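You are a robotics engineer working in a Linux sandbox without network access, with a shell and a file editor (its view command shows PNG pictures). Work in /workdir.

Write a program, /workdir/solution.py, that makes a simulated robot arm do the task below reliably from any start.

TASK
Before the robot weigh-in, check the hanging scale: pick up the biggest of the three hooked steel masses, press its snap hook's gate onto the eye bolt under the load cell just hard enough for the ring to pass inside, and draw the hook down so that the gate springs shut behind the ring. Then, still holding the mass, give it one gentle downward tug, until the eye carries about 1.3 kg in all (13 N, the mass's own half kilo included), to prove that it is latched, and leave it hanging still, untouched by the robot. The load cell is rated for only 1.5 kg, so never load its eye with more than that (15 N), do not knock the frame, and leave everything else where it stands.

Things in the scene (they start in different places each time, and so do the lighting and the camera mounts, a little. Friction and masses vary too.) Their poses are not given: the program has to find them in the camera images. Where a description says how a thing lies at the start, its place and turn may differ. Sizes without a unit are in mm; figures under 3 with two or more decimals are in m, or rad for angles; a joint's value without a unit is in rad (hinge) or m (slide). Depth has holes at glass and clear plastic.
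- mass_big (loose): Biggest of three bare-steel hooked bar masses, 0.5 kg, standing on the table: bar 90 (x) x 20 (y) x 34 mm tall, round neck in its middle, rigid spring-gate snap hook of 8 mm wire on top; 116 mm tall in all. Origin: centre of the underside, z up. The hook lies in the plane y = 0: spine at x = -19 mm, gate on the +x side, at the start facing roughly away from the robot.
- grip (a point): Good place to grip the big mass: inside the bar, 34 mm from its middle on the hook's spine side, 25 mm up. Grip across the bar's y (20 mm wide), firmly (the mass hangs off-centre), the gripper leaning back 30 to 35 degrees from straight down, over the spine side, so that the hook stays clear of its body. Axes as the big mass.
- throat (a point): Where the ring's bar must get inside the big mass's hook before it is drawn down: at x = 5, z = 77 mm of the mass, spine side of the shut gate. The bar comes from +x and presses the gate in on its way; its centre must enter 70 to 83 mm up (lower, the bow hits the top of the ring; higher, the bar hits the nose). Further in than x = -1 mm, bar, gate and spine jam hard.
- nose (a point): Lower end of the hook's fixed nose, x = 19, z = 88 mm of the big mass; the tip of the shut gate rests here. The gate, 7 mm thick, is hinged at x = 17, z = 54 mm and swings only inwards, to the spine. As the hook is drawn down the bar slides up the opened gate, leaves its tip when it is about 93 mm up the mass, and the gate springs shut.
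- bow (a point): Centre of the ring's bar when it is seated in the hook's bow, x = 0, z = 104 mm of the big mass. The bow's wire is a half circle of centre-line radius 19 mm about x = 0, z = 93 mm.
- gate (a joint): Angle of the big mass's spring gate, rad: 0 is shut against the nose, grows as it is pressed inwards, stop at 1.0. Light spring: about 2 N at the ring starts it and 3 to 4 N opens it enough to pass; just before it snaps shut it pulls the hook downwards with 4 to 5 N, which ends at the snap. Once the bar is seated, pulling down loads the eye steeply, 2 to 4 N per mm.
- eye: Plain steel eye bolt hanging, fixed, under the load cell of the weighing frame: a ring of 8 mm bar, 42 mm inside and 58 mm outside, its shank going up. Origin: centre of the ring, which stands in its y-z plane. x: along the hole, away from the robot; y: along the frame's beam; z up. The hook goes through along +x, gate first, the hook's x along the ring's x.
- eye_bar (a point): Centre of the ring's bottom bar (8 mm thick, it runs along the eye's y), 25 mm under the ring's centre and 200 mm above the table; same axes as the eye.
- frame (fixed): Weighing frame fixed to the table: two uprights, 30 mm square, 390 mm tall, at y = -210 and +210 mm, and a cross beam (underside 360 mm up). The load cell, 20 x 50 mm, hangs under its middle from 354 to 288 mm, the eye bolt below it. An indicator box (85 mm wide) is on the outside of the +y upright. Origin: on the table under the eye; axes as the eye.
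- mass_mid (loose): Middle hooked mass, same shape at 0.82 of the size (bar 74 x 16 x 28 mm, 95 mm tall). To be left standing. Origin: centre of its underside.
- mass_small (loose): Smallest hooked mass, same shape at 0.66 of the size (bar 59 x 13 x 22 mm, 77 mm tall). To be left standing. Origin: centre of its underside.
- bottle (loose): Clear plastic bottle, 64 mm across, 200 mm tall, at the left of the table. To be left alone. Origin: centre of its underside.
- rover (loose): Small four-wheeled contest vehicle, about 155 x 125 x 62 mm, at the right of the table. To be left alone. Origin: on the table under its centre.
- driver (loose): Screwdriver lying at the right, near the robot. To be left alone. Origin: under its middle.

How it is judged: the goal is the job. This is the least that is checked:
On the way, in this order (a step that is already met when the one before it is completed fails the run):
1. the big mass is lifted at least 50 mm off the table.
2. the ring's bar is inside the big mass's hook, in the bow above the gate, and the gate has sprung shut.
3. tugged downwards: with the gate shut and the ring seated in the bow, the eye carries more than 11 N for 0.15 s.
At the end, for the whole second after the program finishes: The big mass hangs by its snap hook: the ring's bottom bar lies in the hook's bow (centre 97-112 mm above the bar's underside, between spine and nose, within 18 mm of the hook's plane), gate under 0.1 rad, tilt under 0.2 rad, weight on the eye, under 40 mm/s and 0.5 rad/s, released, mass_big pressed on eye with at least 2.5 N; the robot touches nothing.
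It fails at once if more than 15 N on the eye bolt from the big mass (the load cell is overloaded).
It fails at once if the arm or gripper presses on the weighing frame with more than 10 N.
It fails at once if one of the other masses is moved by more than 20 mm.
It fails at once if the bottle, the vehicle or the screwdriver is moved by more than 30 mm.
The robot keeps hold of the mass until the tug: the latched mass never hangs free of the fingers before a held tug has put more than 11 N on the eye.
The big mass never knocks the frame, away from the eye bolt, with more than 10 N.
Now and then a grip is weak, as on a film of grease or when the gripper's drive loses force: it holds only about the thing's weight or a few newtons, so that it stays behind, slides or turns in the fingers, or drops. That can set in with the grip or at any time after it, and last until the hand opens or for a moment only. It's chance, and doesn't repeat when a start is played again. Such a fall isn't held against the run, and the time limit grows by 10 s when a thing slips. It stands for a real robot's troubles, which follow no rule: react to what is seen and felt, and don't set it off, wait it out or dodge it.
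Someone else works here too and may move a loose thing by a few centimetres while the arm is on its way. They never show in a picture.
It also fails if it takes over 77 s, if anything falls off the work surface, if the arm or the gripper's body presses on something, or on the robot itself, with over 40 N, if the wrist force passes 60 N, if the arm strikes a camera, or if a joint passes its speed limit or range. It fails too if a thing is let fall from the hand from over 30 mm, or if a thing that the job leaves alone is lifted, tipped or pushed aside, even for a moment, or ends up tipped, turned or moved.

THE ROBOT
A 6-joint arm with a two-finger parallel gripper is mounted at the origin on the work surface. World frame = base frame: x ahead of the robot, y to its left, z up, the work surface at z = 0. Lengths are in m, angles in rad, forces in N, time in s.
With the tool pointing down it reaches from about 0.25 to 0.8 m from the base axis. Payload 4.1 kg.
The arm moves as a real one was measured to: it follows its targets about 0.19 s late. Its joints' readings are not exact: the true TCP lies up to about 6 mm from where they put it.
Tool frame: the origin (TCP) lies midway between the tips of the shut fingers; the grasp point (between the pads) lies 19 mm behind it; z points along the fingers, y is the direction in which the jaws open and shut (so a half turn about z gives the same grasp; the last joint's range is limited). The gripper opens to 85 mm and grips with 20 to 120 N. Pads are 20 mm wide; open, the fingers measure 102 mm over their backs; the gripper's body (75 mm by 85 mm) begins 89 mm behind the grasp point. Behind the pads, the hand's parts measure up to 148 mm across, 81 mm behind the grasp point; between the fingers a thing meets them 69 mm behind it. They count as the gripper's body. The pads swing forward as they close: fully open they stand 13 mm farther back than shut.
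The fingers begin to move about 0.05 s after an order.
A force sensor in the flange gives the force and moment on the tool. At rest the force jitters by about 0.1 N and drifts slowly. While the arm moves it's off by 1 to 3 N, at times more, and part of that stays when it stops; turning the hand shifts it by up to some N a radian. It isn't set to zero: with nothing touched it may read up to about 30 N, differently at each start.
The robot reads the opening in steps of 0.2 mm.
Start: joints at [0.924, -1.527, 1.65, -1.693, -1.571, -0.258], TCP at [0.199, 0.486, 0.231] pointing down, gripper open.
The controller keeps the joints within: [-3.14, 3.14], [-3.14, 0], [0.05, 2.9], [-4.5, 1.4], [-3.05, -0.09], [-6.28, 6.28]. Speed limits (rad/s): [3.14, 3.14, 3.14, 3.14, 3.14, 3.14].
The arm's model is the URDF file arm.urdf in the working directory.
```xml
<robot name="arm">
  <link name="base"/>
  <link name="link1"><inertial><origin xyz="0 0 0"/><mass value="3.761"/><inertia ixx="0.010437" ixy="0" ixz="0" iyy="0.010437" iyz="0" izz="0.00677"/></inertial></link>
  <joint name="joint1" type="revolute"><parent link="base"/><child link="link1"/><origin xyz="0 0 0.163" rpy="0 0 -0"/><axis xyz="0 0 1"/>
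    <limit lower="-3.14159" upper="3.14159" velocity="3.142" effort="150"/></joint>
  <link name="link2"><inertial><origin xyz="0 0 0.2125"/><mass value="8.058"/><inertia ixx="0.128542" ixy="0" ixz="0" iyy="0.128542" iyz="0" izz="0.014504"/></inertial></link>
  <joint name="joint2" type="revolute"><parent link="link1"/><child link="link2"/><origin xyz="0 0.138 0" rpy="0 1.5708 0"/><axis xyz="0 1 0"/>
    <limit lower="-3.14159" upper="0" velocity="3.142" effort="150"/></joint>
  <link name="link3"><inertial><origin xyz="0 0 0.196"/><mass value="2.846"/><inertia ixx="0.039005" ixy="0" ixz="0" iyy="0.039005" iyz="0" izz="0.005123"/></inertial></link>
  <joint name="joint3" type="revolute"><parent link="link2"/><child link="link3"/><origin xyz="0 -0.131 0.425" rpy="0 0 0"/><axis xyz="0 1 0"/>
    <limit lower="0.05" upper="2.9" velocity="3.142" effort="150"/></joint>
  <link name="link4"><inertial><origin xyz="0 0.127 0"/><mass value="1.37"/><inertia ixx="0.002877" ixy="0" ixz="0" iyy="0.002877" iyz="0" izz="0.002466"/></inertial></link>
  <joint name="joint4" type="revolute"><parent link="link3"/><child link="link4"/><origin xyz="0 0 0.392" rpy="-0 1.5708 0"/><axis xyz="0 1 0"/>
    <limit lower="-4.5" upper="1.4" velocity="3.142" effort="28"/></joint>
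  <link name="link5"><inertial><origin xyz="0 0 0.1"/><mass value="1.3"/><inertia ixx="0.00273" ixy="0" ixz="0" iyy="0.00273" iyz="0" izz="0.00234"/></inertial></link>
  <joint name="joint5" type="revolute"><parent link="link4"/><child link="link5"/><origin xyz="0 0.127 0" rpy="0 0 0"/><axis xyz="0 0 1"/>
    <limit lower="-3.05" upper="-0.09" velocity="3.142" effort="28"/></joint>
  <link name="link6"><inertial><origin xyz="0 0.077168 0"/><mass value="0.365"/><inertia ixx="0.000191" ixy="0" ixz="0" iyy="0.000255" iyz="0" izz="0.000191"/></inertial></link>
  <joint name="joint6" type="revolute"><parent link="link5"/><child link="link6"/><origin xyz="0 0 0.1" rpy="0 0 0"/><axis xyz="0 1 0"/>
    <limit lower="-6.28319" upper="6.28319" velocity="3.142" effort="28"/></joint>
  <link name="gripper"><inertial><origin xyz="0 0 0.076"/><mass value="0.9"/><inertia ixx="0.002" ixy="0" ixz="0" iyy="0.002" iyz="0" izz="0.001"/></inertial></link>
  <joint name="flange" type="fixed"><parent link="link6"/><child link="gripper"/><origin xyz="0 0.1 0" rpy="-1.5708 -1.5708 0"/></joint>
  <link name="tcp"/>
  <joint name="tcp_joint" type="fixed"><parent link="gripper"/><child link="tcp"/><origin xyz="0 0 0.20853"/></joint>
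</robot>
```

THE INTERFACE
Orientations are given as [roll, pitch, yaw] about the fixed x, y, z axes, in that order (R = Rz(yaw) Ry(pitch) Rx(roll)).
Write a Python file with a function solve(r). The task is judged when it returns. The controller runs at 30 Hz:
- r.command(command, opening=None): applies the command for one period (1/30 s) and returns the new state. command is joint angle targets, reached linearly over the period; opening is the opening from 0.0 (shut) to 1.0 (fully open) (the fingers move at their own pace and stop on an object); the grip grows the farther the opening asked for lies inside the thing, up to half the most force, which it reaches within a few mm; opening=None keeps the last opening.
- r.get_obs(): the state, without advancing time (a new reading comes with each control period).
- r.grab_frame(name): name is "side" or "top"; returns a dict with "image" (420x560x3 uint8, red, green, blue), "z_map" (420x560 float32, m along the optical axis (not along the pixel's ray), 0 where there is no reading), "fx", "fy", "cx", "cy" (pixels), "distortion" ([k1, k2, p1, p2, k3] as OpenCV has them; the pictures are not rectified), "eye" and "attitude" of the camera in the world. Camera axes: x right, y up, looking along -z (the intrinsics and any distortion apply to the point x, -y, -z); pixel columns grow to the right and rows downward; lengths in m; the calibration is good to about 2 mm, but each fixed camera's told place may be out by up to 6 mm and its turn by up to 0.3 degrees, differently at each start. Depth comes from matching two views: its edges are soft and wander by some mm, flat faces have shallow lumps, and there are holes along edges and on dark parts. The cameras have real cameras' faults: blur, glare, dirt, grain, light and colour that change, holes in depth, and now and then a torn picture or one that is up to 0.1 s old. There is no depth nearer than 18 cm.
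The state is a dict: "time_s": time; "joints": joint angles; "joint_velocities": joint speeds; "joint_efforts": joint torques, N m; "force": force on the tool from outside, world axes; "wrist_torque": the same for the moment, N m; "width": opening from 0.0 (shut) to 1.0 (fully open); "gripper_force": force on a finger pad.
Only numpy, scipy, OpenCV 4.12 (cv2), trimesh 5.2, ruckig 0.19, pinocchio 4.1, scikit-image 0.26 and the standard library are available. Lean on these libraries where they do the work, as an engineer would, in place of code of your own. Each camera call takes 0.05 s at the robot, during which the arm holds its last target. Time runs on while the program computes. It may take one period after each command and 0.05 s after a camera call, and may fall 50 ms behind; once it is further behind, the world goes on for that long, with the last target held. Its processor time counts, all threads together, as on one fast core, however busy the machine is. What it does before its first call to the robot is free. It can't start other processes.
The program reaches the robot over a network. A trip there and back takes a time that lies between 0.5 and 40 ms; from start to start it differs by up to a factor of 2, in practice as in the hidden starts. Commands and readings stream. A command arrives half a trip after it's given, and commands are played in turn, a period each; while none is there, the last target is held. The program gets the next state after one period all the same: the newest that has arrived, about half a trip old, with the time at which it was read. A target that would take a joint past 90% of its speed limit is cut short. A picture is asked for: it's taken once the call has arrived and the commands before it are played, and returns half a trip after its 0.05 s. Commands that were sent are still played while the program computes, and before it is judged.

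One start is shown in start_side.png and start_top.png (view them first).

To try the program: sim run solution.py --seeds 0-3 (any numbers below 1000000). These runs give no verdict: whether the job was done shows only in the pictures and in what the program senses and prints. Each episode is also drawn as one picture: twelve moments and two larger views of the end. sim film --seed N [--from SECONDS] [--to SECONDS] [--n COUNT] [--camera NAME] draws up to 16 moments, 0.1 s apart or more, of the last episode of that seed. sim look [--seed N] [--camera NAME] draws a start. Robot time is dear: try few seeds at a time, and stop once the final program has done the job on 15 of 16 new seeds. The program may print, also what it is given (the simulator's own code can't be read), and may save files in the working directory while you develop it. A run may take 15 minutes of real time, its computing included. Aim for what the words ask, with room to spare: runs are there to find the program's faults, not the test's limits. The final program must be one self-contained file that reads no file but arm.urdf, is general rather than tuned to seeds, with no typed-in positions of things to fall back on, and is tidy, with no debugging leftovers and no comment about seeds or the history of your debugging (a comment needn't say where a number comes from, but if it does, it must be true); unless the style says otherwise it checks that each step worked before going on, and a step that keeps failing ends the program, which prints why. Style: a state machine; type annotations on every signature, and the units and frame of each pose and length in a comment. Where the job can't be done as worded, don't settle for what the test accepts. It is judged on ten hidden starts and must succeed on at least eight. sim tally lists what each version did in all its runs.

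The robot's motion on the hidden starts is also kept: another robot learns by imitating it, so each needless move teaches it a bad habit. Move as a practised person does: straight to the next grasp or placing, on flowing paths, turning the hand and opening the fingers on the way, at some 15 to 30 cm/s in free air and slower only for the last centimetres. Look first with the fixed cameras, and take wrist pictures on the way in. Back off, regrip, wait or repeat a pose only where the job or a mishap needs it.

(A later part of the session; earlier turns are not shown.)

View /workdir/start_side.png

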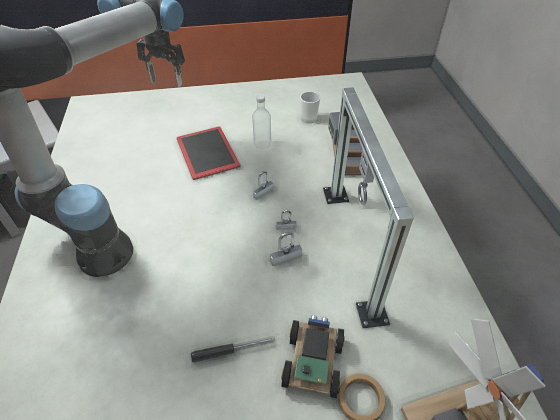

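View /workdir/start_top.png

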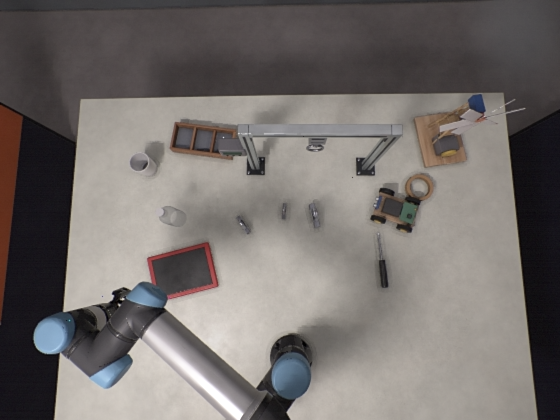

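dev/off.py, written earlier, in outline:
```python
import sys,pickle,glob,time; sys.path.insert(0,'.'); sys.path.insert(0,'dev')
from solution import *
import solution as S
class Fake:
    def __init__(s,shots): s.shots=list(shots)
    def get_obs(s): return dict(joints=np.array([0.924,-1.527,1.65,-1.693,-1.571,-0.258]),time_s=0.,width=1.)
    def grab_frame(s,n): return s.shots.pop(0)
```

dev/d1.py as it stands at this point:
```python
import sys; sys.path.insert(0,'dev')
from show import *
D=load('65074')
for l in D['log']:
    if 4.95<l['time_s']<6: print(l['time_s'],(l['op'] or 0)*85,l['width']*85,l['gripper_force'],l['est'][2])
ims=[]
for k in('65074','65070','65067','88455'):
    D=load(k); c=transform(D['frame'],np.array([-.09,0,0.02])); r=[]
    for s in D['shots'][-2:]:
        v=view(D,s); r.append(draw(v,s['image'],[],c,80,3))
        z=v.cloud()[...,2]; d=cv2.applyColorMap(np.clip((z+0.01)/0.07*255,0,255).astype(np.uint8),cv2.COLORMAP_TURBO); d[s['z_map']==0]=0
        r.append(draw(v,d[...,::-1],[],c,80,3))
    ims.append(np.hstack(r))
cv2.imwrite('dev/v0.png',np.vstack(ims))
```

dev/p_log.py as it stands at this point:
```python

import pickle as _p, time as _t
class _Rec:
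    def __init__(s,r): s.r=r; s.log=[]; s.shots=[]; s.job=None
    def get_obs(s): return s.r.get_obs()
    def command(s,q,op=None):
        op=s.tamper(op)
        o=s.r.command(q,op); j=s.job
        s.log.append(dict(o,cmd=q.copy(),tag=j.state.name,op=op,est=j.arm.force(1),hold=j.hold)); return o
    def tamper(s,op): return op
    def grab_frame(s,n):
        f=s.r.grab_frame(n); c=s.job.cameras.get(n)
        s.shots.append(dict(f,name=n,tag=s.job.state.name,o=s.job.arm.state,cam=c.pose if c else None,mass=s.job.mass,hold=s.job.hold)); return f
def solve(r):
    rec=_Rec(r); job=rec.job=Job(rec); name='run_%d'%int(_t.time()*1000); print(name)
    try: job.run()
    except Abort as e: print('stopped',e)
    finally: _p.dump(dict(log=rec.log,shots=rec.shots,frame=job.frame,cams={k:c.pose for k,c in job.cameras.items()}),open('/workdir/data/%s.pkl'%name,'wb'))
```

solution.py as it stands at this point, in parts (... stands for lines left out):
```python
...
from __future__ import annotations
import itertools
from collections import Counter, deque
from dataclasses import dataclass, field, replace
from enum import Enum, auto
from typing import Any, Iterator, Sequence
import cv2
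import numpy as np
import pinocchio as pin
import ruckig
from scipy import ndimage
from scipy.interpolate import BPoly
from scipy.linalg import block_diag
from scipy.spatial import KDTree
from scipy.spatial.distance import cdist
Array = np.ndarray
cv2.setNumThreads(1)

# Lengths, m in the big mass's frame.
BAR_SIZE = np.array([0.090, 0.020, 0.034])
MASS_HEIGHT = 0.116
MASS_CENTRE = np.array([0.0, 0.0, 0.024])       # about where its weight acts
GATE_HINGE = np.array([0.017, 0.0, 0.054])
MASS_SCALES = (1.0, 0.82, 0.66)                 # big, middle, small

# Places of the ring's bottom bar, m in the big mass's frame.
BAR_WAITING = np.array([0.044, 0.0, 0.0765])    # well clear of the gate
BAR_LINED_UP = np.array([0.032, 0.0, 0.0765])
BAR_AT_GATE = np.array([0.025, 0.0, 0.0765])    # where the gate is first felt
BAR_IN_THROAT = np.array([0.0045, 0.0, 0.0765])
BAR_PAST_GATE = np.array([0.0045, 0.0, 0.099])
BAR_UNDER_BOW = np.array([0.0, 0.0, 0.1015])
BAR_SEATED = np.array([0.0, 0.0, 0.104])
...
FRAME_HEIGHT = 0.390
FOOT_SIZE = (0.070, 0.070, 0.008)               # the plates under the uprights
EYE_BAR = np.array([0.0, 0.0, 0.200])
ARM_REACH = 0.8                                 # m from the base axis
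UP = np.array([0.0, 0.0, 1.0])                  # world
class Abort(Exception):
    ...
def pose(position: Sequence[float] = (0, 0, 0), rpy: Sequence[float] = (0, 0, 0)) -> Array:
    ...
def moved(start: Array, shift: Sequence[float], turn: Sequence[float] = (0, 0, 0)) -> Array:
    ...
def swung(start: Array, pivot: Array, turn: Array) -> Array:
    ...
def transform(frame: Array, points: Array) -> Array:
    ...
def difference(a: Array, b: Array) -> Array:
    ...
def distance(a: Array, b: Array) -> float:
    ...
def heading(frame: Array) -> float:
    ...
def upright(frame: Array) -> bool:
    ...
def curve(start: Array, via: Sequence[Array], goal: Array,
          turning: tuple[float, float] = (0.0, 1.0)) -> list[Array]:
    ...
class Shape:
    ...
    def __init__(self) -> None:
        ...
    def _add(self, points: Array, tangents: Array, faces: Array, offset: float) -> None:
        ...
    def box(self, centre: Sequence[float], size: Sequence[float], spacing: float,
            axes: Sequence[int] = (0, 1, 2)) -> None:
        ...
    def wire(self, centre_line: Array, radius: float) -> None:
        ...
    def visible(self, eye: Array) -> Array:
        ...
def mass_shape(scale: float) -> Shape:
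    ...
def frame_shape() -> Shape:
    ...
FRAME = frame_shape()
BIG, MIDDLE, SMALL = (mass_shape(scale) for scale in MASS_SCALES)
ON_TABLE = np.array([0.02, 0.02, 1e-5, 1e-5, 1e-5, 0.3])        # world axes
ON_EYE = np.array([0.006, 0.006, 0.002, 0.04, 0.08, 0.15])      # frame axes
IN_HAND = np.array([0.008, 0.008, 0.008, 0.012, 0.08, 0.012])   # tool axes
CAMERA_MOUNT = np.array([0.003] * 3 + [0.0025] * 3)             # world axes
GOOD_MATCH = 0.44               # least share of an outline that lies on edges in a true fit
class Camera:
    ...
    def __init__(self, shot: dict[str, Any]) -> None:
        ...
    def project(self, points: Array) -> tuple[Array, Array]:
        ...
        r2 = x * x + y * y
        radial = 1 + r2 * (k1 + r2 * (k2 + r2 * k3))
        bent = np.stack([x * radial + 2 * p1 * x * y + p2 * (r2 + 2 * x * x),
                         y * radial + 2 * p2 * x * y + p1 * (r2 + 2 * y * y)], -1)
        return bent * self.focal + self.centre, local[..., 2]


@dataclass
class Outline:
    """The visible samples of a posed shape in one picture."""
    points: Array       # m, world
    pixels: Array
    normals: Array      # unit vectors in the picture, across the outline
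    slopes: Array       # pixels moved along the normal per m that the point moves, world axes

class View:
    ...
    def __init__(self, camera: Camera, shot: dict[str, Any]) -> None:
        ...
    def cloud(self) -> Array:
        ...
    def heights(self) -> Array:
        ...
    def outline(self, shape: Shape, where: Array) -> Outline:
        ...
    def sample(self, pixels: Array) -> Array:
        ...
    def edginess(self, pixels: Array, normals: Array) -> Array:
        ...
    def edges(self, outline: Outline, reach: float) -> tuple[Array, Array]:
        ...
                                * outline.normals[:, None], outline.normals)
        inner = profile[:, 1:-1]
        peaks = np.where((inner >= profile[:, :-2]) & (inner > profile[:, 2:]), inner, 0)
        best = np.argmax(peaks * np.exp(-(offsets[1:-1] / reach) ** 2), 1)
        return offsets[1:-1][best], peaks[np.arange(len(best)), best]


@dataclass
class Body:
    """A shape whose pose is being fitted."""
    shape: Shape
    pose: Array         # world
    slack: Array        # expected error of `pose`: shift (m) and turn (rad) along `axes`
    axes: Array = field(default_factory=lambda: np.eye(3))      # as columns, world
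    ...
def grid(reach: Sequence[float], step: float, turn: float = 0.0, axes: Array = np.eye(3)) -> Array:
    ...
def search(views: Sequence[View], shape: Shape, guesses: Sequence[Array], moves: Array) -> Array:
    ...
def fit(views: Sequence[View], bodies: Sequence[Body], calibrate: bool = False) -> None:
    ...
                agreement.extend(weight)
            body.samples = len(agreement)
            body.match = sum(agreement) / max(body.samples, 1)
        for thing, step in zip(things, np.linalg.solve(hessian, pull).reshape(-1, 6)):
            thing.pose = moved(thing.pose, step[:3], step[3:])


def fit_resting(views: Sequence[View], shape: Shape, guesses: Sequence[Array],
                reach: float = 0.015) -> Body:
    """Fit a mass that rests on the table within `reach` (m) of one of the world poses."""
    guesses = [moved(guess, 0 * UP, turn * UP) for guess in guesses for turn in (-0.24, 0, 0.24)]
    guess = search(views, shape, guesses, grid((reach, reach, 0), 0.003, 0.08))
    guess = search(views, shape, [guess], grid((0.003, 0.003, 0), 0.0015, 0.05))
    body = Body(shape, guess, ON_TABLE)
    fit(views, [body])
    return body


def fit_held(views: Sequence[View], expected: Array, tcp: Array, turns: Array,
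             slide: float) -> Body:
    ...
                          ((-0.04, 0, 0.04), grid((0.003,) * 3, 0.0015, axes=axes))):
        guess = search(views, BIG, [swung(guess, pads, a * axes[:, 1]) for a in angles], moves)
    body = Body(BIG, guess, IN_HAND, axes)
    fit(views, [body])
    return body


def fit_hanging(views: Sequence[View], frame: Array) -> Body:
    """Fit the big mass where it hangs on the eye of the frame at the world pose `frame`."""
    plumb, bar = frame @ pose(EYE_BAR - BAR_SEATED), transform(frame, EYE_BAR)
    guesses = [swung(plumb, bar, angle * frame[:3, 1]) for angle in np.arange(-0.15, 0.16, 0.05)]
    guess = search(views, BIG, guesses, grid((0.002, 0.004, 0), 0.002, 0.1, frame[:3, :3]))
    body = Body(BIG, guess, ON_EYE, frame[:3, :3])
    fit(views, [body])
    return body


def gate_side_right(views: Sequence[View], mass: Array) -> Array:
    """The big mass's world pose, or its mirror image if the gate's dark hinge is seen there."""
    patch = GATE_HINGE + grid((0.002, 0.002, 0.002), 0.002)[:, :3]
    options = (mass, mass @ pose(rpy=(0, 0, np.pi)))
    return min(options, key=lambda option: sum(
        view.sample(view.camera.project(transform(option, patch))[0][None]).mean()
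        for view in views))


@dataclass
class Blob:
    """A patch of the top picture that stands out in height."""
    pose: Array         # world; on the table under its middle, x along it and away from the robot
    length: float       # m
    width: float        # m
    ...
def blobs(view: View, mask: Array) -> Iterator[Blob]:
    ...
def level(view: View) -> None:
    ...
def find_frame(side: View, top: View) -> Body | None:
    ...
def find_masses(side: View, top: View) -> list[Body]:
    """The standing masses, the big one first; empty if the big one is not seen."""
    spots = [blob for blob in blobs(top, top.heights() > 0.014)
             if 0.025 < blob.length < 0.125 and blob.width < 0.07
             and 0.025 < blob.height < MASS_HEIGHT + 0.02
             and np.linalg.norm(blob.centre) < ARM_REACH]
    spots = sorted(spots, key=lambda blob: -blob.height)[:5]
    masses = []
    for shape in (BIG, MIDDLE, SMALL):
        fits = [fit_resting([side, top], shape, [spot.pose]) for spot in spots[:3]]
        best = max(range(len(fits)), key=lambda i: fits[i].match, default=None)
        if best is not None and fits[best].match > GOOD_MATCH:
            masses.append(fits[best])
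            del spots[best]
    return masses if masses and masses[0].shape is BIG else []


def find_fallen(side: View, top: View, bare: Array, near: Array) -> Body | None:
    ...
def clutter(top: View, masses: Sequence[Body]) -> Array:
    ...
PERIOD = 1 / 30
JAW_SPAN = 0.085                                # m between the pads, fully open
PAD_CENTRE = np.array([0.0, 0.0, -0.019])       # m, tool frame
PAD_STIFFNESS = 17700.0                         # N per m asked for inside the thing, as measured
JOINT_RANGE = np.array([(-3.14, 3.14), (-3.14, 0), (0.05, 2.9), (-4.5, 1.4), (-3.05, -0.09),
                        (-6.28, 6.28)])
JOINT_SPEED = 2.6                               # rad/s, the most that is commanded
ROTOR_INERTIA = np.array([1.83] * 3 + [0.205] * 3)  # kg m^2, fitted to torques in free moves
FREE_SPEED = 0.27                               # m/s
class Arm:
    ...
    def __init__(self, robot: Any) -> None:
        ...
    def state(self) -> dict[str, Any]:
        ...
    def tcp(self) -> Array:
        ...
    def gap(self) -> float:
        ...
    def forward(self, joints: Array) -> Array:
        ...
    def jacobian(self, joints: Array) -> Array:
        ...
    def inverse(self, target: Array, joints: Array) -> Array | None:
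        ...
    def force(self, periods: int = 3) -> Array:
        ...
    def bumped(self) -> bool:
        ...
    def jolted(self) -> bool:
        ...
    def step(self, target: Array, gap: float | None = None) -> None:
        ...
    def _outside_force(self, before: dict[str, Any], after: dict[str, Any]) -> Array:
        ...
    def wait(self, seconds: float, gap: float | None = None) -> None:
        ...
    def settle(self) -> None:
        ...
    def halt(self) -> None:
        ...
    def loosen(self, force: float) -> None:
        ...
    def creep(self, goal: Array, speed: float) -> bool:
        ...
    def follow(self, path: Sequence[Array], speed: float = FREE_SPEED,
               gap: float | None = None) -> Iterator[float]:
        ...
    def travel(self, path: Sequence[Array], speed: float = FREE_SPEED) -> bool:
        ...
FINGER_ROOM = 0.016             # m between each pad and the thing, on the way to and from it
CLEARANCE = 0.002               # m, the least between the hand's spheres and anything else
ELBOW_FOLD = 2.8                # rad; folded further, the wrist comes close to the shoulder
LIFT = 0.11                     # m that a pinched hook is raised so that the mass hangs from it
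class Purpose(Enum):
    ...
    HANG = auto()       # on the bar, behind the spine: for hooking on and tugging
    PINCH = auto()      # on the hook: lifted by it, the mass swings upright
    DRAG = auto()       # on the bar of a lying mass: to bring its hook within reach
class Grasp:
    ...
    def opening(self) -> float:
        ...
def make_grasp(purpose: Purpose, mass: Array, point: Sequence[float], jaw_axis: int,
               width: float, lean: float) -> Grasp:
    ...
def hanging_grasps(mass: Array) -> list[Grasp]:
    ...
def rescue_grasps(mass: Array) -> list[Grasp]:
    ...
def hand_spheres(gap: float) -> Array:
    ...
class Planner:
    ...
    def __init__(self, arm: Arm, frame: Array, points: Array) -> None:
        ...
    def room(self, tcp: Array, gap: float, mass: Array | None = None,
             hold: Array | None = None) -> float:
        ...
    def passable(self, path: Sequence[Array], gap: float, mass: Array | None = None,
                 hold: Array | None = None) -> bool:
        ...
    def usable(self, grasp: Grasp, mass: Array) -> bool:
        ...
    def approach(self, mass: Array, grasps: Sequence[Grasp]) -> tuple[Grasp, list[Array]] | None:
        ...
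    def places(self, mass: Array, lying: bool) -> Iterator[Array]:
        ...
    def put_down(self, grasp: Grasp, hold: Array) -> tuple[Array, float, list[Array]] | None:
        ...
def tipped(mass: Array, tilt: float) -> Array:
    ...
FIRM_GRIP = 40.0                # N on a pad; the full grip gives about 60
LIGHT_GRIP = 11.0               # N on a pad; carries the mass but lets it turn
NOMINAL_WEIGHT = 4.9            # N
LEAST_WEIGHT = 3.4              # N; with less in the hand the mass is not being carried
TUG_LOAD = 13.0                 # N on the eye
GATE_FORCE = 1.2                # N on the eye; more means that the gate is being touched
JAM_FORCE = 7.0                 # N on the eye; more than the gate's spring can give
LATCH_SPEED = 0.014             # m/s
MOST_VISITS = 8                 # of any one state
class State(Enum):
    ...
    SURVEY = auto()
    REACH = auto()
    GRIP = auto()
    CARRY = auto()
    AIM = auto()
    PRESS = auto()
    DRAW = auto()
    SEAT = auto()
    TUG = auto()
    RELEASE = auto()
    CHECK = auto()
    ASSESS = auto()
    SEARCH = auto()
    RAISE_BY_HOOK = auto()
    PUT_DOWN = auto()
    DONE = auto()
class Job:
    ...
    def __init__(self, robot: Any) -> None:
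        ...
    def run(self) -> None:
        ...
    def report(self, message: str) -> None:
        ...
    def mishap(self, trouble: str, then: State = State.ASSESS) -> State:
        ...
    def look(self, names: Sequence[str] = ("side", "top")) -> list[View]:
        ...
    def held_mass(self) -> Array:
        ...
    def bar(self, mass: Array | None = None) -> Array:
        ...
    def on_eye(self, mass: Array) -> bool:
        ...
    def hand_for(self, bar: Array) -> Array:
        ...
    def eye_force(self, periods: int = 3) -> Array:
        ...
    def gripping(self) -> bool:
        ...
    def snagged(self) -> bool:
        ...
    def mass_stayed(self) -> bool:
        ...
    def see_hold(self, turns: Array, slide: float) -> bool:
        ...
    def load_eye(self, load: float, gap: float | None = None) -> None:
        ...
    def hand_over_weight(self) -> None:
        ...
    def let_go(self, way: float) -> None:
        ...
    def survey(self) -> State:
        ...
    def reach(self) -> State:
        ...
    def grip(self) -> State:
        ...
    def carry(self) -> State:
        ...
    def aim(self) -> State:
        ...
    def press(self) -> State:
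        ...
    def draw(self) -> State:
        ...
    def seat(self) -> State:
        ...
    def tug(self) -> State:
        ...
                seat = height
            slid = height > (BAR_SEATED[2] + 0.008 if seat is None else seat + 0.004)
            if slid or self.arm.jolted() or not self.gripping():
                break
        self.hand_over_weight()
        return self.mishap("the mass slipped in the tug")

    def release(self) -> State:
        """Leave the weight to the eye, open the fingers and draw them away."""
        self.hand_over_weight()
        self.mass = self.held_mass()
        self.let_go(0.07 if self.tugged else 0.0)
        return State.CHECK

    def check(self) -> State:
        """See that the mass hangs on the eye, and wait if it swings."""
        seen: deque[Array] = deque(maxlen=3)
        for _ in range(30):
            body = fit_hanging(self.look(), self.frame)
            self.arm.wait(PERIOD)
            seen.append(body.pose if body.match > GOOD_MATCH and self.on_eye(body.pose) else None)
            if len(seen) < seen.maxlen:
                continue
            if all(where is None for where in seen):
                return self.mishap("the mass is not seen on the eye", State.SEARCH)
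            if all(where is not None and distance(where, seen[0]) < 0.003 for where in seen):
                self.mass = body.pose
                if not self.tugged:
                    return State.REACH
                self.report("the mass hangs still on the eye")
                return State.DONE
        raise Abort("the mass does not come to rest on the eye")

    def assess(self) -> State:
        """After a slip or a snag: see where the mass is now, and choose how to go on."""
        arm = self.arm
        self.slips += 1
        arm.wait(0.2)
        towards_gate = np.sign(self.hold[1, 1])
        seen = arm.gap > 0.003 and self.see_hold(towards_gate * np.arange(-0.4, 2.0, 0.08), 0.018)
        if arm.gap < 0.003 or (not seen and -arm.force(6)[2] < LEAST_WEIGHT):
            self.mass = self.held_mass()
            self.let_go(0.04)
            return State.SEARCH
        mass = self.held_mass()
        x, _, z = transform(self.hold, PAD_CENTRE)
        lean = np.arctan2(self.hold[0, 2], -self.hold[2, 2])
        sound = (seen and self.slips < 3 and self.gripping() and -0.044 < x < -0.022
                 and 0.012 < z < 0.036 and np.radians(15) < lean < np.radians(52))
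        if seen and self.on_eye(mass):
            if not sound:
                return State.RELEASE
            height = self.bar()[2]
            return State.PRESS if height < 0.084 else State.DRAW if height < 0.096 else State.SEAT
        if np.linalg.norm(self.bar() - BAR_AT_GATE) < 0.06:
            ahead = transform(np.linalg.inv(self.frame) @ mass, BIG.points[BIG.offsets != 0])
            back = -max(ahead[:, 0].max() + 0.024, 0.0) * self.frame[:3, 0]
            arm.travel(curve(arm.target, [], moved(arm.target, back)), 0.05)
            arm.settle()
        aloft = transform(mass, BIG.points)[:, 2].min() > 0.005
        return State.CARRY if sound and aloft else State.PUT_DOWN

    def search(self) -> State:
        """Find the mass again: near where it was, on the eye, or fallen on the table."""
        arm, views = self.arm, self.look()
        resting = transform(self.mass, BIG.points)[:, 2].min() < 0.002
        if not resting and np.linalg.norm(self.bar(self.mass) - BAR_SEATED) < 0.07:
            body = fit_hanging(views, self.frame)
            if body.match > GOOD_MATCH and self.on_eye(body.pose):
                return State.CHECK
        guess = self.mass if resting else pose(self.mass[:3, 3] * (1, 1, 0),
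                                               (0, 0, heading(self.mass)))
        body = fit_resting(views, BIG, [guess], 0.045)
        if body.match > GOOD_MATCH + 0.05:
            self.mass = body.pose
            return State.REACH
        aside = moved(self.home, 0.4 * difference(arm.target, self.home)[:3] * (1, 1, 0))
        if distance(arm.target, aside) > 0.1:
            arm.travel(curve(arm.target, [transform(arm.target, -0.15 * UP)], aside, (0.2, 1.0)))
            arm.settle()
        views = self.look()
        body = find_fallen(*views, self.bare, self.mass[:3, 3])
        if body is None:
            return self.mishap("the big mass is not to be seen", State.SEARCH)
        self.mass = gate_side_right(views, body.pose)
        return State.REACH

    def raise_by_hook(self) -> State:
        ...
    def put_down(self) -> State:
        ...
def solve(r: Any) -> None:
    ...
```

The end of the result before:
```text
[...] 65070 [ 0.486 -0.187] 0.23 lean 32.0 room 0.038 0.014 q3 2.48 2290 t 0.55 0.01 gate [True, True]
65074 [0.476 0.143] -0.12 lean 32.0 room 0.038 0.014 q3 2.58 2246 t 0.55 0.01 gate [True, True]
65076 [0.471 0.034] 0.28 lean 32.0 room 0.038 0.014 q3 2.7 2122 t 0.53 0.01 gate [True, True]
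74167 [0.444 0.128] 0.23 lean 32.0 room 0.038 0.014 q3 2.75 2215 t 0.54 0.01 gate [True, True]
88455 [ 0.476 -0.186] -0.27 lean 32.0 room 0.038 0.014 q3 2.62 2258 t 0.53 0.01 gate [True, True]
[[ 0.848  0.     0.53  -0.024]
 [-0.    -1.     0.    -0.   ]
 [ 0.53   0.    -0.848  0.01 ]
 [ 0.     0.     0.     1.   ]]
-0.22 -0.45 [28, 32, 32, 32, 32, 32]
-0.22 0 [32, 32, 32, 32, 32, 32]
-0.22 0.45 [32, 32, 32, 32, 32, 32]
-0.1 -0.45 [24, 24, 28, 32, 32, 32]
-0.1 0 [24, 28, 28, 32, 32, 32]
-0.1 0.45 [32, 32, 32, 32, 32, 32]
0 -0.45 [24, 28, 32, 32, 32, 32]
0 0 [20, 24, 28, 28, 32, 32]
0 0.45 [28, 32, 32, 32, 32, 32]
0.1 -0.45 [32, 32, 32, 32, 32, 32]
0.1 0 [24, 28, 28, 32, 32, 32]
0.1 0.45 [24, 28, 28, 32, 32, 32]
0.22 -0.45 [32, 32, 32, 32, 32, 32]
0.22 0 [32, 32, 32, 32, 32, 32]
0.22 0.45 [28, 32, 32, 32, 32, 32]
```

```bash
cd /workdir; cat > dev/g.py <<'E'
from off import *
ims=[];B=[]
X,Z=np.meshgrid(np.arange(-.035,.0351,.0005),np.arange(.125,.025,-.0005))
for fn,D,j in jobs():
    s=D['shots'][0]; v=View(j.cameras['side'],s)
    b=v.sample(v.camera.project(transform(j.mass,np.dstack([X,0*X,Z])))[0]); B.append(b-np.median(b))
    def f(p): 
        patch=np.array(p)+grid((0.002,0,0.002),0.002)[:,:3]
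        return [v.sample(v.camera.project(transform(o,patch))[0][None]).mean() for o in (j.mass,j.mass@pose(rpy=(0,0,np.pi)))]
    sg=-1
    r=[]
    for p in [(.017,0,.054),(.017,0,.050),(.019,0,.049)]:
        a,b2=f(p); r.append(b2-a)
    print(fn[-9:-4],np.array(r))
B.append(np.mean(B,0)); B.append((B[-1]-B[-1][:,::-1])*2)
ims=[cv2.resize(np.clip(170+b*160,0,255).astype(np.uint8),None,fx=2,fy=2) for b in B]
cv2.imwrite('dev/v0.png',np.vstack([np.hstack(ims[:7]),np.hstack(ims[7:14])]))
E
OMP_NUM_THREADS=1 python3 dev/g.py
```

View /workdir/dev/v0.png

```text
37976 [0.054 0.689 0.924]
39405 [0.256 0.659 0.78 ]
28681 [0.324 0.685 0.428]
28684 [-0.12   0.316  0.554]
28685 [0.422 0.713 0.503]
28688 [0.054 0.487 0.574]
65067 [0.143 0.69  0.789]
65070 [0.148 0.408 0.501]
65074 [0.323 0.668 0.611]
65076 [0.335 0.759 0.911]
74167 [0.096 0.328 0.417]
88455 [0.166 0.482 0.516]
```

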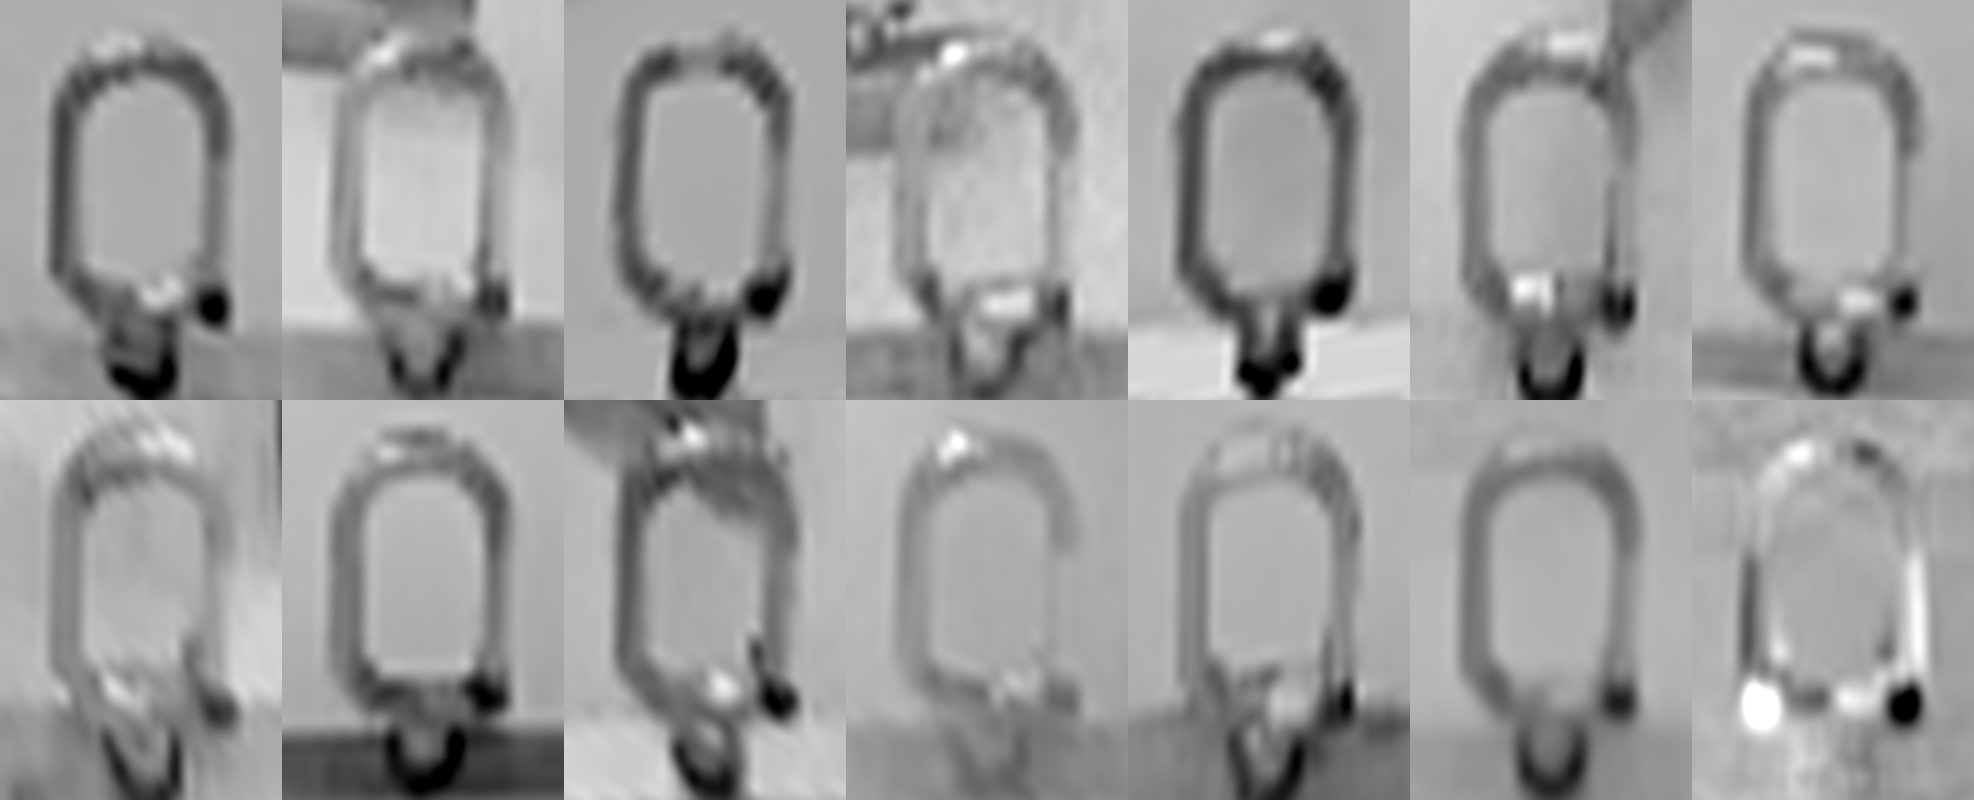

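```bash
cd /workdir; cat > dev/ed.py <<'E'
s=open('/workdir/solution.py').read()
def rep(a,b):
    global s
    assert s.count(a)==1,(s.count(a),a)
    s=s.replace(a,b); open('/workdir/solution.py','w').write(s)
def between(a,b,new):
    global s
    assert s.count(a)==1,a
    i=s.index(a); j=s.index(b,i); s=s[:i]+new+s[j:]; open('/workdir/solution.py','w').write(s)
E
python3 - <<'E'
exec(open('/workdir/dev/ed.py').read())
rep("GATE_HINGE = np.array([0.017, 0.0, 0.054])","HINGE_KNOB = np.array([0.018, 0.0, 0.050])      # where the gate's hinge shows dark in pictures")
between("def gate_side_right","@dataclass\nclass Blob",'''def gate_side_right(views: Sequence[View], mass: Array) -> Array:
    """The big mass's world pose, turned round if the gate's hinge is seen on the other side."""
    patch = HINGE_KNOB + grid((0.002, 0, 0.002), 0.002)[:, :3]
    turned = mass @ pose(rpy=(0, 0, np.pi))
    here, there = (sum(view.sample(view.camera.project(transform(option, patch))[0][None]).mean()
                       for view in views) for option in (mass, turned))
    return turned if there < here - 0.15 else mass


''')
rep("""            self.mass = body.pose
            return State.REACH
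        aside""","""            self.mass = gate_side_right(views[:1], body.pose)
            return State.REACH
        aside""")
E
cat > dev/p_log.py <<'E'

import pickle as _p, time as _t
class _Rec:
    def __init__(s,r): s.r=r; s.log=[]; s.shots=[]; s.job=None; s.last=None
    def get_obs(s): return s.r.get_obs()
    def command(s,q,op=None):
        op=s.tamper(op); j=s.job
        if j.state!=s.last: s.last=j.state; print('[%s %.1f]'%(j.state.name,j.arm.state['time_s']),end=' ')
        o=s.r.command(q,op)
        s.log.append(dict(o,cmd=q.copy(),tag=j.state.name,op=op,est=j.arm.force(1),hold=getattr(j,'hold',None),carried=j.carried)); return o
    def tamper(s,op): return op
    def grab_frame(s,n):
        f=s.r.grab_frame(n); c=s.job.cameras.get(n)
        s.shots.append(dict(f,name=n,tag=s.job.state.name,o=s.job.arm.state,cam=c.pose if c else None,mass=getattr(s.job,'mass',np.eye(4)),hold=getattr(s.job,'hold',None))); return f
def _wrap(name):
    f=globals()[name]
    def g(*a,**k):
        b=f(*a,**k)
        if b is not None and not(name=='fit_resting' and _J[0].state==State.SURVEY): print('{%s %.2f n%d %s %s}'%(name[4:],b.match,b.samples,(b.pose[:3,3]*1e3).round().astype(int),np.degrees(pin.rpy.matrixToRpy(b.pose[:3,:3])).round(1)),end=' ')
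        return b
    globals()[name]=g
for _n in('fit_held','fit_hanging','fit_resting'): _wrap(_n)
_J=[]
def solve(r):
    rec=_Rec(r); job=rec.job=Job(rec); _J.append(job); name='run_%d'%int(_t.time()*1000); print(name)
    try: job.run()
    except Abort as e: print('stopped',e)
    finally: _p.dump(dict(log=rec.log,shots=rec.shots,frame=job.frame,cams={k:c.pose for k,c in job.cameras.items()}),open('/workdir/data/%s.pkl'%name,'wb'))
E
cat solution.py dev/p_log.py > dev/try.py; sim run dev/try.py --seeds 3,9,10,5
```

```text
seed 3: stopped at 20.51 s: the program stopped with an error, or used up its computing time (20.51 s, 0.89 s of it while the program computed)
  peaks (forces smoothed over 0.04 s; joint_speed as a share of its limit): {'wrist_N': 9.19, 'joint_speed': 0.44}; upsets: ['mass_big was moved 25 mm at 2.7 s']
  printed:
    Traceback (most recent call last):
      File "/workdir/dev/try.py", line 1358, in solve
        finally: _p.dump(dict(log=rec.log,shots=rec.shots,frame=job.frame,cams={k:c.pose for k,c in job.cameras.items()}),open('/workdir/data/%s.pkl'%name,'wb'))
                 ~~~~~~~^^^^^^^^^^^^^^^^^^^^^^^^^^^^^^^^^^^^^^^^^^^^^^^^^^^^^^^^^^^^^^^^^^^^^^^^^^^^^^^^^^^^^^^^^^^^^^^^^^^^^^^^^^^^^^^^^^^^^^^^^^^^^^^^^^^^^^^^^
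    OSError: [Errno 27] File too large
    run_1799215181087
    [REACH 0.0]   3.4 s  REACH: the mass has been moved
    {resting 0.59 n267 [ 427 -106    0] [  0.   -0.  -14.4]} [GRIP 5.2] [CARRY 5.7] [AIM 7.6] {held 0.66 n263 [627 -26 123] [0.3 1.3 1. ]} [PRESS 8.1]   8.1 s  PRESS: the mass slipped at the eye
    [ASSESS 8.4] {held 0.66 n267 [626 -23 117] [0.8 4.2 1.1]} [CARRY 9.6] [AIM 10.2] {held 0.64 n258 [626 -23 122] [0.3 0.8 1.6]} [PRESS 10.5] [DRAW 13.0]  14.3 s  DRAW: the gate has sprung shut
    [SEAT 14.3] [TUG 14.9]  16.4 s  TUG: the eye carries 13.2 N
    [RELEASE 16.4] {hanging 0.68 n230 [674 -23  97] [ 0.4 -1.7  1.5]} [CHECK 18.4] {hanging 0.68 n251 [671 -23  97] [ 0.6 -0.2  1.6]} {hanging 0.66 n285 [668 -20  96] [1.7 1.3 1.7]} {hanging 0.64 n258 [669 -22  98] [1.2 0.5 2. ]} {hanging 0.68 n228 [673 -22  97] [ 0.6 -1.5  1.4]} {hanging 0.66 n245 [672 -23  97] [ 0.7 -0.6  1.5]} {hanging 0.66 n266 [669 -20  96] [1.6 0.9 1.4]} {hanging 0.62 n265 [669 -21  98] [1.3 0.9 1.6]} {hanging 0.67 n232 [672 -23  97] [ 0.8 -1.2  1.5]} {hanging 0.67 n238 [672 -23  97] [ 0.8 -1.   1.3]} {hanging 0.65 n255 [670 -20  96] [1.5 0.4 1.4]} {hanging 0.65 n265 [669 -21  97] [1.5 0.8 1.6]} {hanging 0.65 n265 [671 -23  98] [ 0.8 -0.6  2.1]} {hanging 0.69 n242 [672 -22  97] [ 0.6 -1.1  1.2]} {hanging 0.66 n253 [670 -21  97] [1.  0.1 1.8]}  20.5 s  CHECK: the mass hangs still on the eye
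seed 9: ran (16.71 s, 0.31 s of it while the program computed)
  peaks (forces smoothed over 0.04 s; joint_speed as a share of its limit): {'wrist_N': 9.31, 'joint_speed': 0.39}; upsets: ['mass_big was moved 22 mm at 2.5 s']
  printed:
    run_1799215181067
    [REACH 0.0]   2.9 s  REACH: the mass has been moved
    {resting 0.59 n243 [452  24   0] [-0.   0.  16.7]} [GRIP 4.6] [CARRY 5.1] [AIM 7.1] {held 0.58 n286 [662 -73 120] [ 0.2  3.7 -0.1]} [PRESS 7.5] [DRAW 10.0]  11.2 s  DRAW: the gate has sprung shut
    [SEAT 11.2] [TUG 11.9]  13.0 s  TUG: the eye carries 13.2 N
    [RELEASE 13.0] {hanging 0.57 n296 [710 -74  98] [ 0.2 -0.5 -0.2]} [CHECK 15.0] {hanging 0.57 n310 [709 -74  98] [0.7 0.  0.2]} {hanging 0.60 n317 [708 -74  98] [0.7 0.5 0.3]}  15.4 s  CHECK: the mass hangs still on the eye
seed 10: ran (15.5 s, 0.32 s of it while the program computed)
  peaks (forces smoothed over 0.04 s; joint_speed as a share of its limit): {'wrist_N': 8.77, 'joint_speed': 0.4}
  printed:
    run_1799215181054
    [REACH 0.0] [GRIP 3.2] [CARRY 3.7] [AIM 5.7] {held 0.64 n252 [604 -66 124] [ 0.7  0.9 -9.7]} [PRESS 6.2] [DRAW 8.6]   9.8 s  DRAW: the gate has sprung shut
    [SEAT 9.8] [TUG 10.5]  11.6 s  TUG: the eye carries 13.2 N
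    [RELEASE 11.6] {hanging 0.70 n162 [650 -71  97] [  0.3  -1.1 -10.4]} [CHECK 13.6] {hanging 0.68 n167 [649 -69  97] [  0.6   0.  -11. ]} {hanging 0.69 n154 [648 -68  98] [  1.3   0.4 -10.8]} {hanging 0.67 n160 [649 -70  98] [  1.   -0.4 -10.5]}  14.2 s  CHECK: the mass hangs still on the eye
seed 5: ran (15.51 s, 0.23 s of it while the program computed)
  peaks (forces smoothed over 0.04 s; joint_speed as a share of its limit): {'wrist_N': 9.04, 'joint_speed': 0.37}
  printed:
    run_1799215180912
    [REACH 0.0] [GRIP 3.0] [CARRY 3.5] [AIM 5.5] {held 0.59 n260 [604  25 121] [ 0.2  1.2 -7.4]} [PRESS 5.9] [DRAW 8.4]   9.7 s  DRAW: the gate has sprung shut
    [SEAT 9.7] [TUG 10.3]  11.8 s  TUG: the eye carries 13.3 N
    [RELEASE 11.8] {hanging 0.62 n201 [650  19  97] [ 0.3 -0.6 -6. ]} [CHECK 13.8] {hanging 0.59 n219 [649  18  97] [-0.3 -0.4 -4.8]} {hanging 0.61 n219 [649  18  97] [-0.2 -0.1 -6. ]}  14.2 s  CHECK: the mass hangs still on the eye
seed 3 drawn, picture: /workdir/pics/film_20_3.png
seed 5 drawn, picture: /workdir/pics/film_20_5.png
seed 9 drawn, picture: /workdir/pics/film_20_9.png
seed 10 drawn, picture: /workdir/pics/film_20_10.png
4 run
```

```bash
cd /workdir; python3 - <<'E'
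exec(open('/workdir/dev/ed.py').read())
between("    def release(self)","    def assess(self)",'''    def release(self) -> State:
        """Leave the weight to the eye, ease the fingers off the mass and draw them away."""
        self.hand_over_weight()
        self.mass = self.held_mass()
        for gap in np.linspace(self.arm.gap, self.grasp.width + 0.003, 14):
            self.load_eye(-self.carried[2], gap)
        self.let_go(0.07 if self.tugged else 0.0)
        return State.CHECK

    def check(self) -> State:
        """See that the mass hangs on the eye, and wait while it swings."""
        ends = np.outer((-0.5, 0.5), BAR_SIZE * (1, 0, 0))      # m, mass frame
        sway = 0.0035 if self.tugged else 0.008                 # m that the ends may move
        seen: deque[Array] = deque(maxlen=4)
        misses = 0
        for _ in range(80):
            body = fit_hanging(self.look(), self.frame)
            self.arm.wait(PERIOD)
            if body.match < GOOD_MATCH or not self.on_eye(body.pose):
                misses += 1
                if misses > 3 + len(seen):
                    return self.mishap("the mass is not seen on the eye", State.SEARCH)
                continue
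            seen.append(transform(body.pose, ends))
            if len(seen) == seen.maxlen and np.ptp(seen, axis=0).max() < sway:
                self.mass = self.frame @ pose(EYE_BAR - BAR_SEATED,
                                              (0, 0, heading(body.pose) - heading(self.frame)))
                if not self.tugged:
                    return State.REACH
                self.report("the mass hangs still on the eye")
                return State.DONE
        raise Abort("the mass does not come to rest on the eye")

''')
E
sed -i "s/        s.shots.append(dict(f,name=n/        if len(s.shots)<34 and sum(x['tag']=='CHECK' for x in s.shots[-2:])<2 or s.job.state.name!='CHECK' and len(s.shots)<34: s.shots.append(dict(f,z_map=f['z_map'].astype('f2'),name=n/" dev/p_log.py
sed -i "s/^def load(k): .*/def load(k):\n    D=pickle.load(open(glob.glob(f'data\/run*{k}.pkl')[0],'rb'))\n    for s in D['shots']: s['z_map']=s['z_map'].astype('f4')\n    return D/" dev/show.py
cat > dev/p_weak.py <<'E'

_W={}
_cmd0=_Rec.command
def _command(s,q,op=None):
    j=s.job; t=j.arm.state['time_s']; st,delay,dur,force=CFG
    if op is not None: _W['op']=op
    if j.state.name==st: _W.setdefault('t0',t+delay)
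    weak='t0' in _W and _W['t0']<=t<_W['t0']+dur and not _W.get('over')
    if weak and _W['op']*85>22: _W['over']=True; weak=False
    send=_W.get('op')
    if weak and j.arm.gap>0.01:
        if -j.arm.force(4)[2]<0.7 and j.state.name=='ASSESS' and abs(_W.get('f',1))<0.05: _W['over']=True
        else: send=max(send,(20.1-force/17.7)/85)
    o=_cmd0(s,q,send); _W['f']=o['gripper_force']
    if 't0' in _W and _W['t0']<=t<_W['t0']+dur+.15 and not _W.get('over') and o['width']*85>16 and _W['op']==0: o=dict(o,gripper_force=60.,width=16.7/85)
    return o
_Rec.command=_command
E
cat > dev/weak.sh <<'E'
#!/bin/bash
# usage: weak.sh seeds STATE delay duration force
f=dev/weak_$2_$1.py; (cat solution.py dev/p_log.py; echo "CFG=('$2',$3,$4,$5)"; cat dev/p_weak.py) > $f; echo "=== $*"; sim run $f --seeds $1; rm $f
E
chmod +x dev/weak.sh; rm data/run_1799215181087.pkl; dev/weak.sh 12 CARRY 0 99 3; dev/weak.sh 13 CARRY 1.2 0.25 4;  dev/weak.sh 14 TUG 0 99 3; dev/weak.sh 15 CARRY 1.7 99 3.5
```

```text
=== 12 CARRY 0 99 3
seed 12: stopped at 22.89 s: the program stopped with an error, or used up its computing time (22.89 s, 1.18 s of it while the program computed)
  peaks (forces smoothed over 0.04 s; joint_speed as a share of its limit): {'wrist_N': 9.16, 'joint_speed': 0.42}
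  printed:
    Traceback (most recent call last):
      File "/workdir/dev/weak_CARRY_12.py", line 1363, in solve
        try: job.run()
             ~~~~~~~^^
      File "/workdir/dev/weak_CARRY_12.py", line 968, in run
        self.state = getattr(self, self.state.name.lower())()
                     ~~~~~~~~~~~~~~~~~~~~~~~~~~~~~~~~~~~~~~^^
      File "/workdir/dev/weak_CARRY_12.py", line 1221, in check
        body = fit_hanging(self.look(), self.frame)
                           ~~~~~~~~~^^
      File "/workdir/dev/weak_CARRY_12.py", line 986, in look
        return [View(self.cameras[name], shot) for name, shot in shots.items()]
                ~~~~^^^^^^^^^^^^^^^^^^^^^^^^^^
      File "/workdir/dev/weak_CARRY_12.py", line 253, in __init__
        self.depth = shot["z_map"]      # m along the optical axis
                     ~~~~^^^^^^^^^
    TypeError: 'NoneType' object is not subscriptable
    run_1799215259617
    [REACH 0.0] [GRIP 3.5] [CARRY 4.0]   4.4 s  CARRY: the mass slipped on the way
    [ASSESS 4.9] {held 0.46 n268 [462  34   5] [  0.   17.2 -15.3]} [PUT_DOWN 5.3] {resting 0.55 n237 [487  26   0] [  0.   -0.  -14.9]} [REACH 8.7] [GRIP 9.7] [CARRY 10.1]  11.1 s  CARRY: the mass slipped on the way
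    [ASSESS 11.6] {held 0.59 n256 [509  72 118] [  0.1  -0.1 -12.8]} [CARRY 12.0] [AIM 13.5] {held 0.58 n247 [556 133 124] [  0.1   0.8 -11. ]} [PRESS 13.9] [DRAW 16.3]  17.7 s  DRAW: the gate has sprung shut
    [SEAT 17.7] [TUG 18.3]  20.1 s  TUG: the eye carries 13.1 N
    [RELEASE 20.1] {hanging 0.62 n151 [600 123  96] [-0.  -0.  -9.4]} [CHECK 22.6] 
seed 12 drawn, picture: /workdir/pics/film_21_12.png
1 run
=== 13 CARRY 1.2 0.25 4
seed 13: ran (16.05 s, 2.19 s of it while the program computed)
  peaks (forces smoothed over 0.04 s; joint_speed as a share of its limit): {'wrist_N': 7.03, 'joint_speed': 0.37}; upsets: ['mass_big was moved 32 mm at 2.1 s']
  printed:
    run_1799215294691
    [REACH 0.0]   2.7 s  REACH: the mass has been moved
    {resting 0.63 n247 [448  20   0] [ -0.   -0.  -19.6]} [GRIP 4.6] [CARRY 5.1]   6.5 s  CARRY: the mass slipped on the way
    [ASSESS 7.0] {resting 0.21 n248 [639  80   0] [-0.   0.   4.6]} [SEARCH 8.2] {resting 0.06 n177 [779 -31   0] [-0.  -0.  72.8]} {resting 0.06 n208 [806 -69  10] [  90.    -0.  -168.5]} {resting 0.08 n203 [806 -71  45] [-136.5   90.   -22.7]} {resting 0.05 n150 [772 -84  54] [-180.    71.1 -112. ]} {resting 0.31 n259 [656  78   0] [ 0. -0.  2.]} {resting 0.28 n280 [625  38  10] [ 90.   -0.  121.8]} {resting 0.35 n224 [611  76  45] [71.1 90.  70.1]} {resting 0.54 n251 [624  77  54] [ 180.    71.1 -178.4]}  10.9 s  REACH: there is no room to grip the mass
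    [REACH 10.9] {resting 0.53 n249 [624  78  54] [ 180.    71.1 -179.8]}  12.5 s  REACH: there is no room to grip the mass
    {resting 0.54 n259 [624  78  54] [ 180.    71.1 -179.8]}  12.9 s  REACH: there is no room to grip the mass
    {resting 0.55 n241 [624  78  54] [ 180.    71.1 -179.2]}  13.3 s  REACH: there is no room to grip the mass
    {resting 0.56 n240 [624  78  54] [ 180.    71.1 -178.8]}  13.8 s  REACH: there is no room to grip the mass
    {resting 0.54 n252 [624  78  54] [ 180.    71.1 -180. ]}  14.2 s  REACH: there is no room to grip the mass
    {resting 0.54 n252 [624  78  54] [ 180.    71.1 -179.8]} stopped REACH keeps failing; last trouble: there is no room to grip the mass
seed 13 drawn, picture: /workdir/pics/film_22_13.png
1 run
=== 14 TUG 0 99 3
seed 14: stopped at 17.76 s: the program stopped with an error, or used up its computing time (17.76 s, 0.75 s of it while the program computed)
  peaks (forces smoothed over 0.04 s; joint_speed as a share of its limit): {'wrist_N': 9.14, 'joint_speed': 0.34}
  printed:
    Traceback (most recent call last):
      File "/workdir/dev/weak_TUG_14.py", line 1363, in solve
        try: job.run()
             ~~~~~~~^^
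      File "/workdir/dev/weak_TUG_14.py", line 968, in run
        self.state = getattr(self, self.state.name.lower())()
                     ~~~~~~~~~~~~~~~~~~~~~~~~~~~~~~~~~~~~~~^^
      File "/workdir/dev/weak_TUG_14.py", line 1221, in check
        body = fit_hanging(self.look(), self.frame)
                           ~~~~~~~~~^^
      File "/workdir/dev/weak_TUG_14.py", line 986, in look
        return [View(self.cameras[name], shot) for name, shot in shots.items()]
                ~~~~^^^^^^^^^^^^^^^^^^^^^^^^^^
      File "/workdir/dev/weak_TUG_14.py", line 253, in __init__
        self.depth = shot["z_map"]      # m along the optical axis
                     ~~~~^^^^^^^^^
    TypeError: 'NoneType' object is not subscriptable
    run_1799215329750
    [REACH 0.0] [GRIP 3.3] [CARRY 3.8] [AIM 5.7] {held 0.59 n265 [662  20 124] [ 0.1  1.5 12.7]} [PRESS 6.2] [DRAW 8.7]   9.8 s  DRAW: the gate has sprung shut
    [SEAT 9.8] [TUG 10.5]  11.6 s  TUG: the mass slipped in the tug
    [ASSESS 11.8] {held 0.58 n222 [706  29  94] [ 0.3  0.4 13.1]} [SEAT 12.2] [TUG 12.9]  15.0 s  TUG: the eye carries 13.3 N
    [RELEASE 15.0] {hanging 0.61 n259 [705  27  97] [ 0.1  0.7 13.3]} [CHECK 17.5] 
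seed 14 drawn, picture: /workdir/pics/film_23_14.png
1 run
=== 15 CARRY 1.7 99 3.5
seed 15: stopped at 20.41 s: the program stopped with an error, or used up its computing time (20.41 s, 0.35 s of it while the program computed)
  peaks (forces smoothed over 0.04 s; joint_speed as a share of its limit): {'wrist_N': 8.69, 'joint_speed': 0.35}
  printed:
    Traceback (most recent call last):
      File "/workdir/dev/weak_CARRY_15.py", line 1363, in solve
        try: job.run()
             ~~~~~~~^^
      File "/workdir/dev/weak_CARRY_15.py", line 968, in run
        self.state = getattr(self, self.state.name.lower())()
                     ~~~~~~~~~~~~~~~~~~~~~~~~~~~~~~~~~~~~~~^^
      File "/workdir/dev/weak_CARRY_15.py", line 1221, in check
        body = fit_hanging(self.look(), self.frame)
                           ~~~~~~~~~^^
      File "/workdir/dev/weak_CARRY_15.py", line 986, in look
        return [View(self.cameras[name], shot) for name, shot in shots.items()]
                ~~~~^^^^^^^^^^^^^^^^^^^^^^^^^^
      File "/workdir/dev/weak_CARRY_15.py", line 253, in __init__
        self.depth = shot["z_map"]      # m along the optical axis
                     ~~~~^^^^^^^^^
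    TypeError: 'NoneType' object is not subscriptable
    run_1799215356175
    [REACH 0.0] [GRIP 3.0] [CARRY 3.5]   5.4 s  CARRY: the mass slipped on the way
    [ASSESS 5.8] {hanging 0.21 n209 [612 -73  98] [ -0.4   9.4 -19.5]} {resting 0.64 n270 [567 -66   0] [-0.  -0.   2.9]} [REACH 7.0] [GRIP 9.4] [CARRY 9.9] [AIM 11.3] {held 0.61 n239 [582 -67 121] [  0.4   0.8 -11.4]} [PRESS 11.7] [DRAW 14.2]  15.6 s  DRAW: the gate has sprung shut
    [SEAT 15.6] [TUG 16.1]  17.8 s  TUG: the eye carries 13.7 N
    [RELEASE 17.8] {hanging 0.65 n153 [624 -75  96] [  0.3   0.9 -12. ]} [CHECK 20.1] 
seed 15 drawn, picture: /workdir/pics/film_24_15.png
1 run
```

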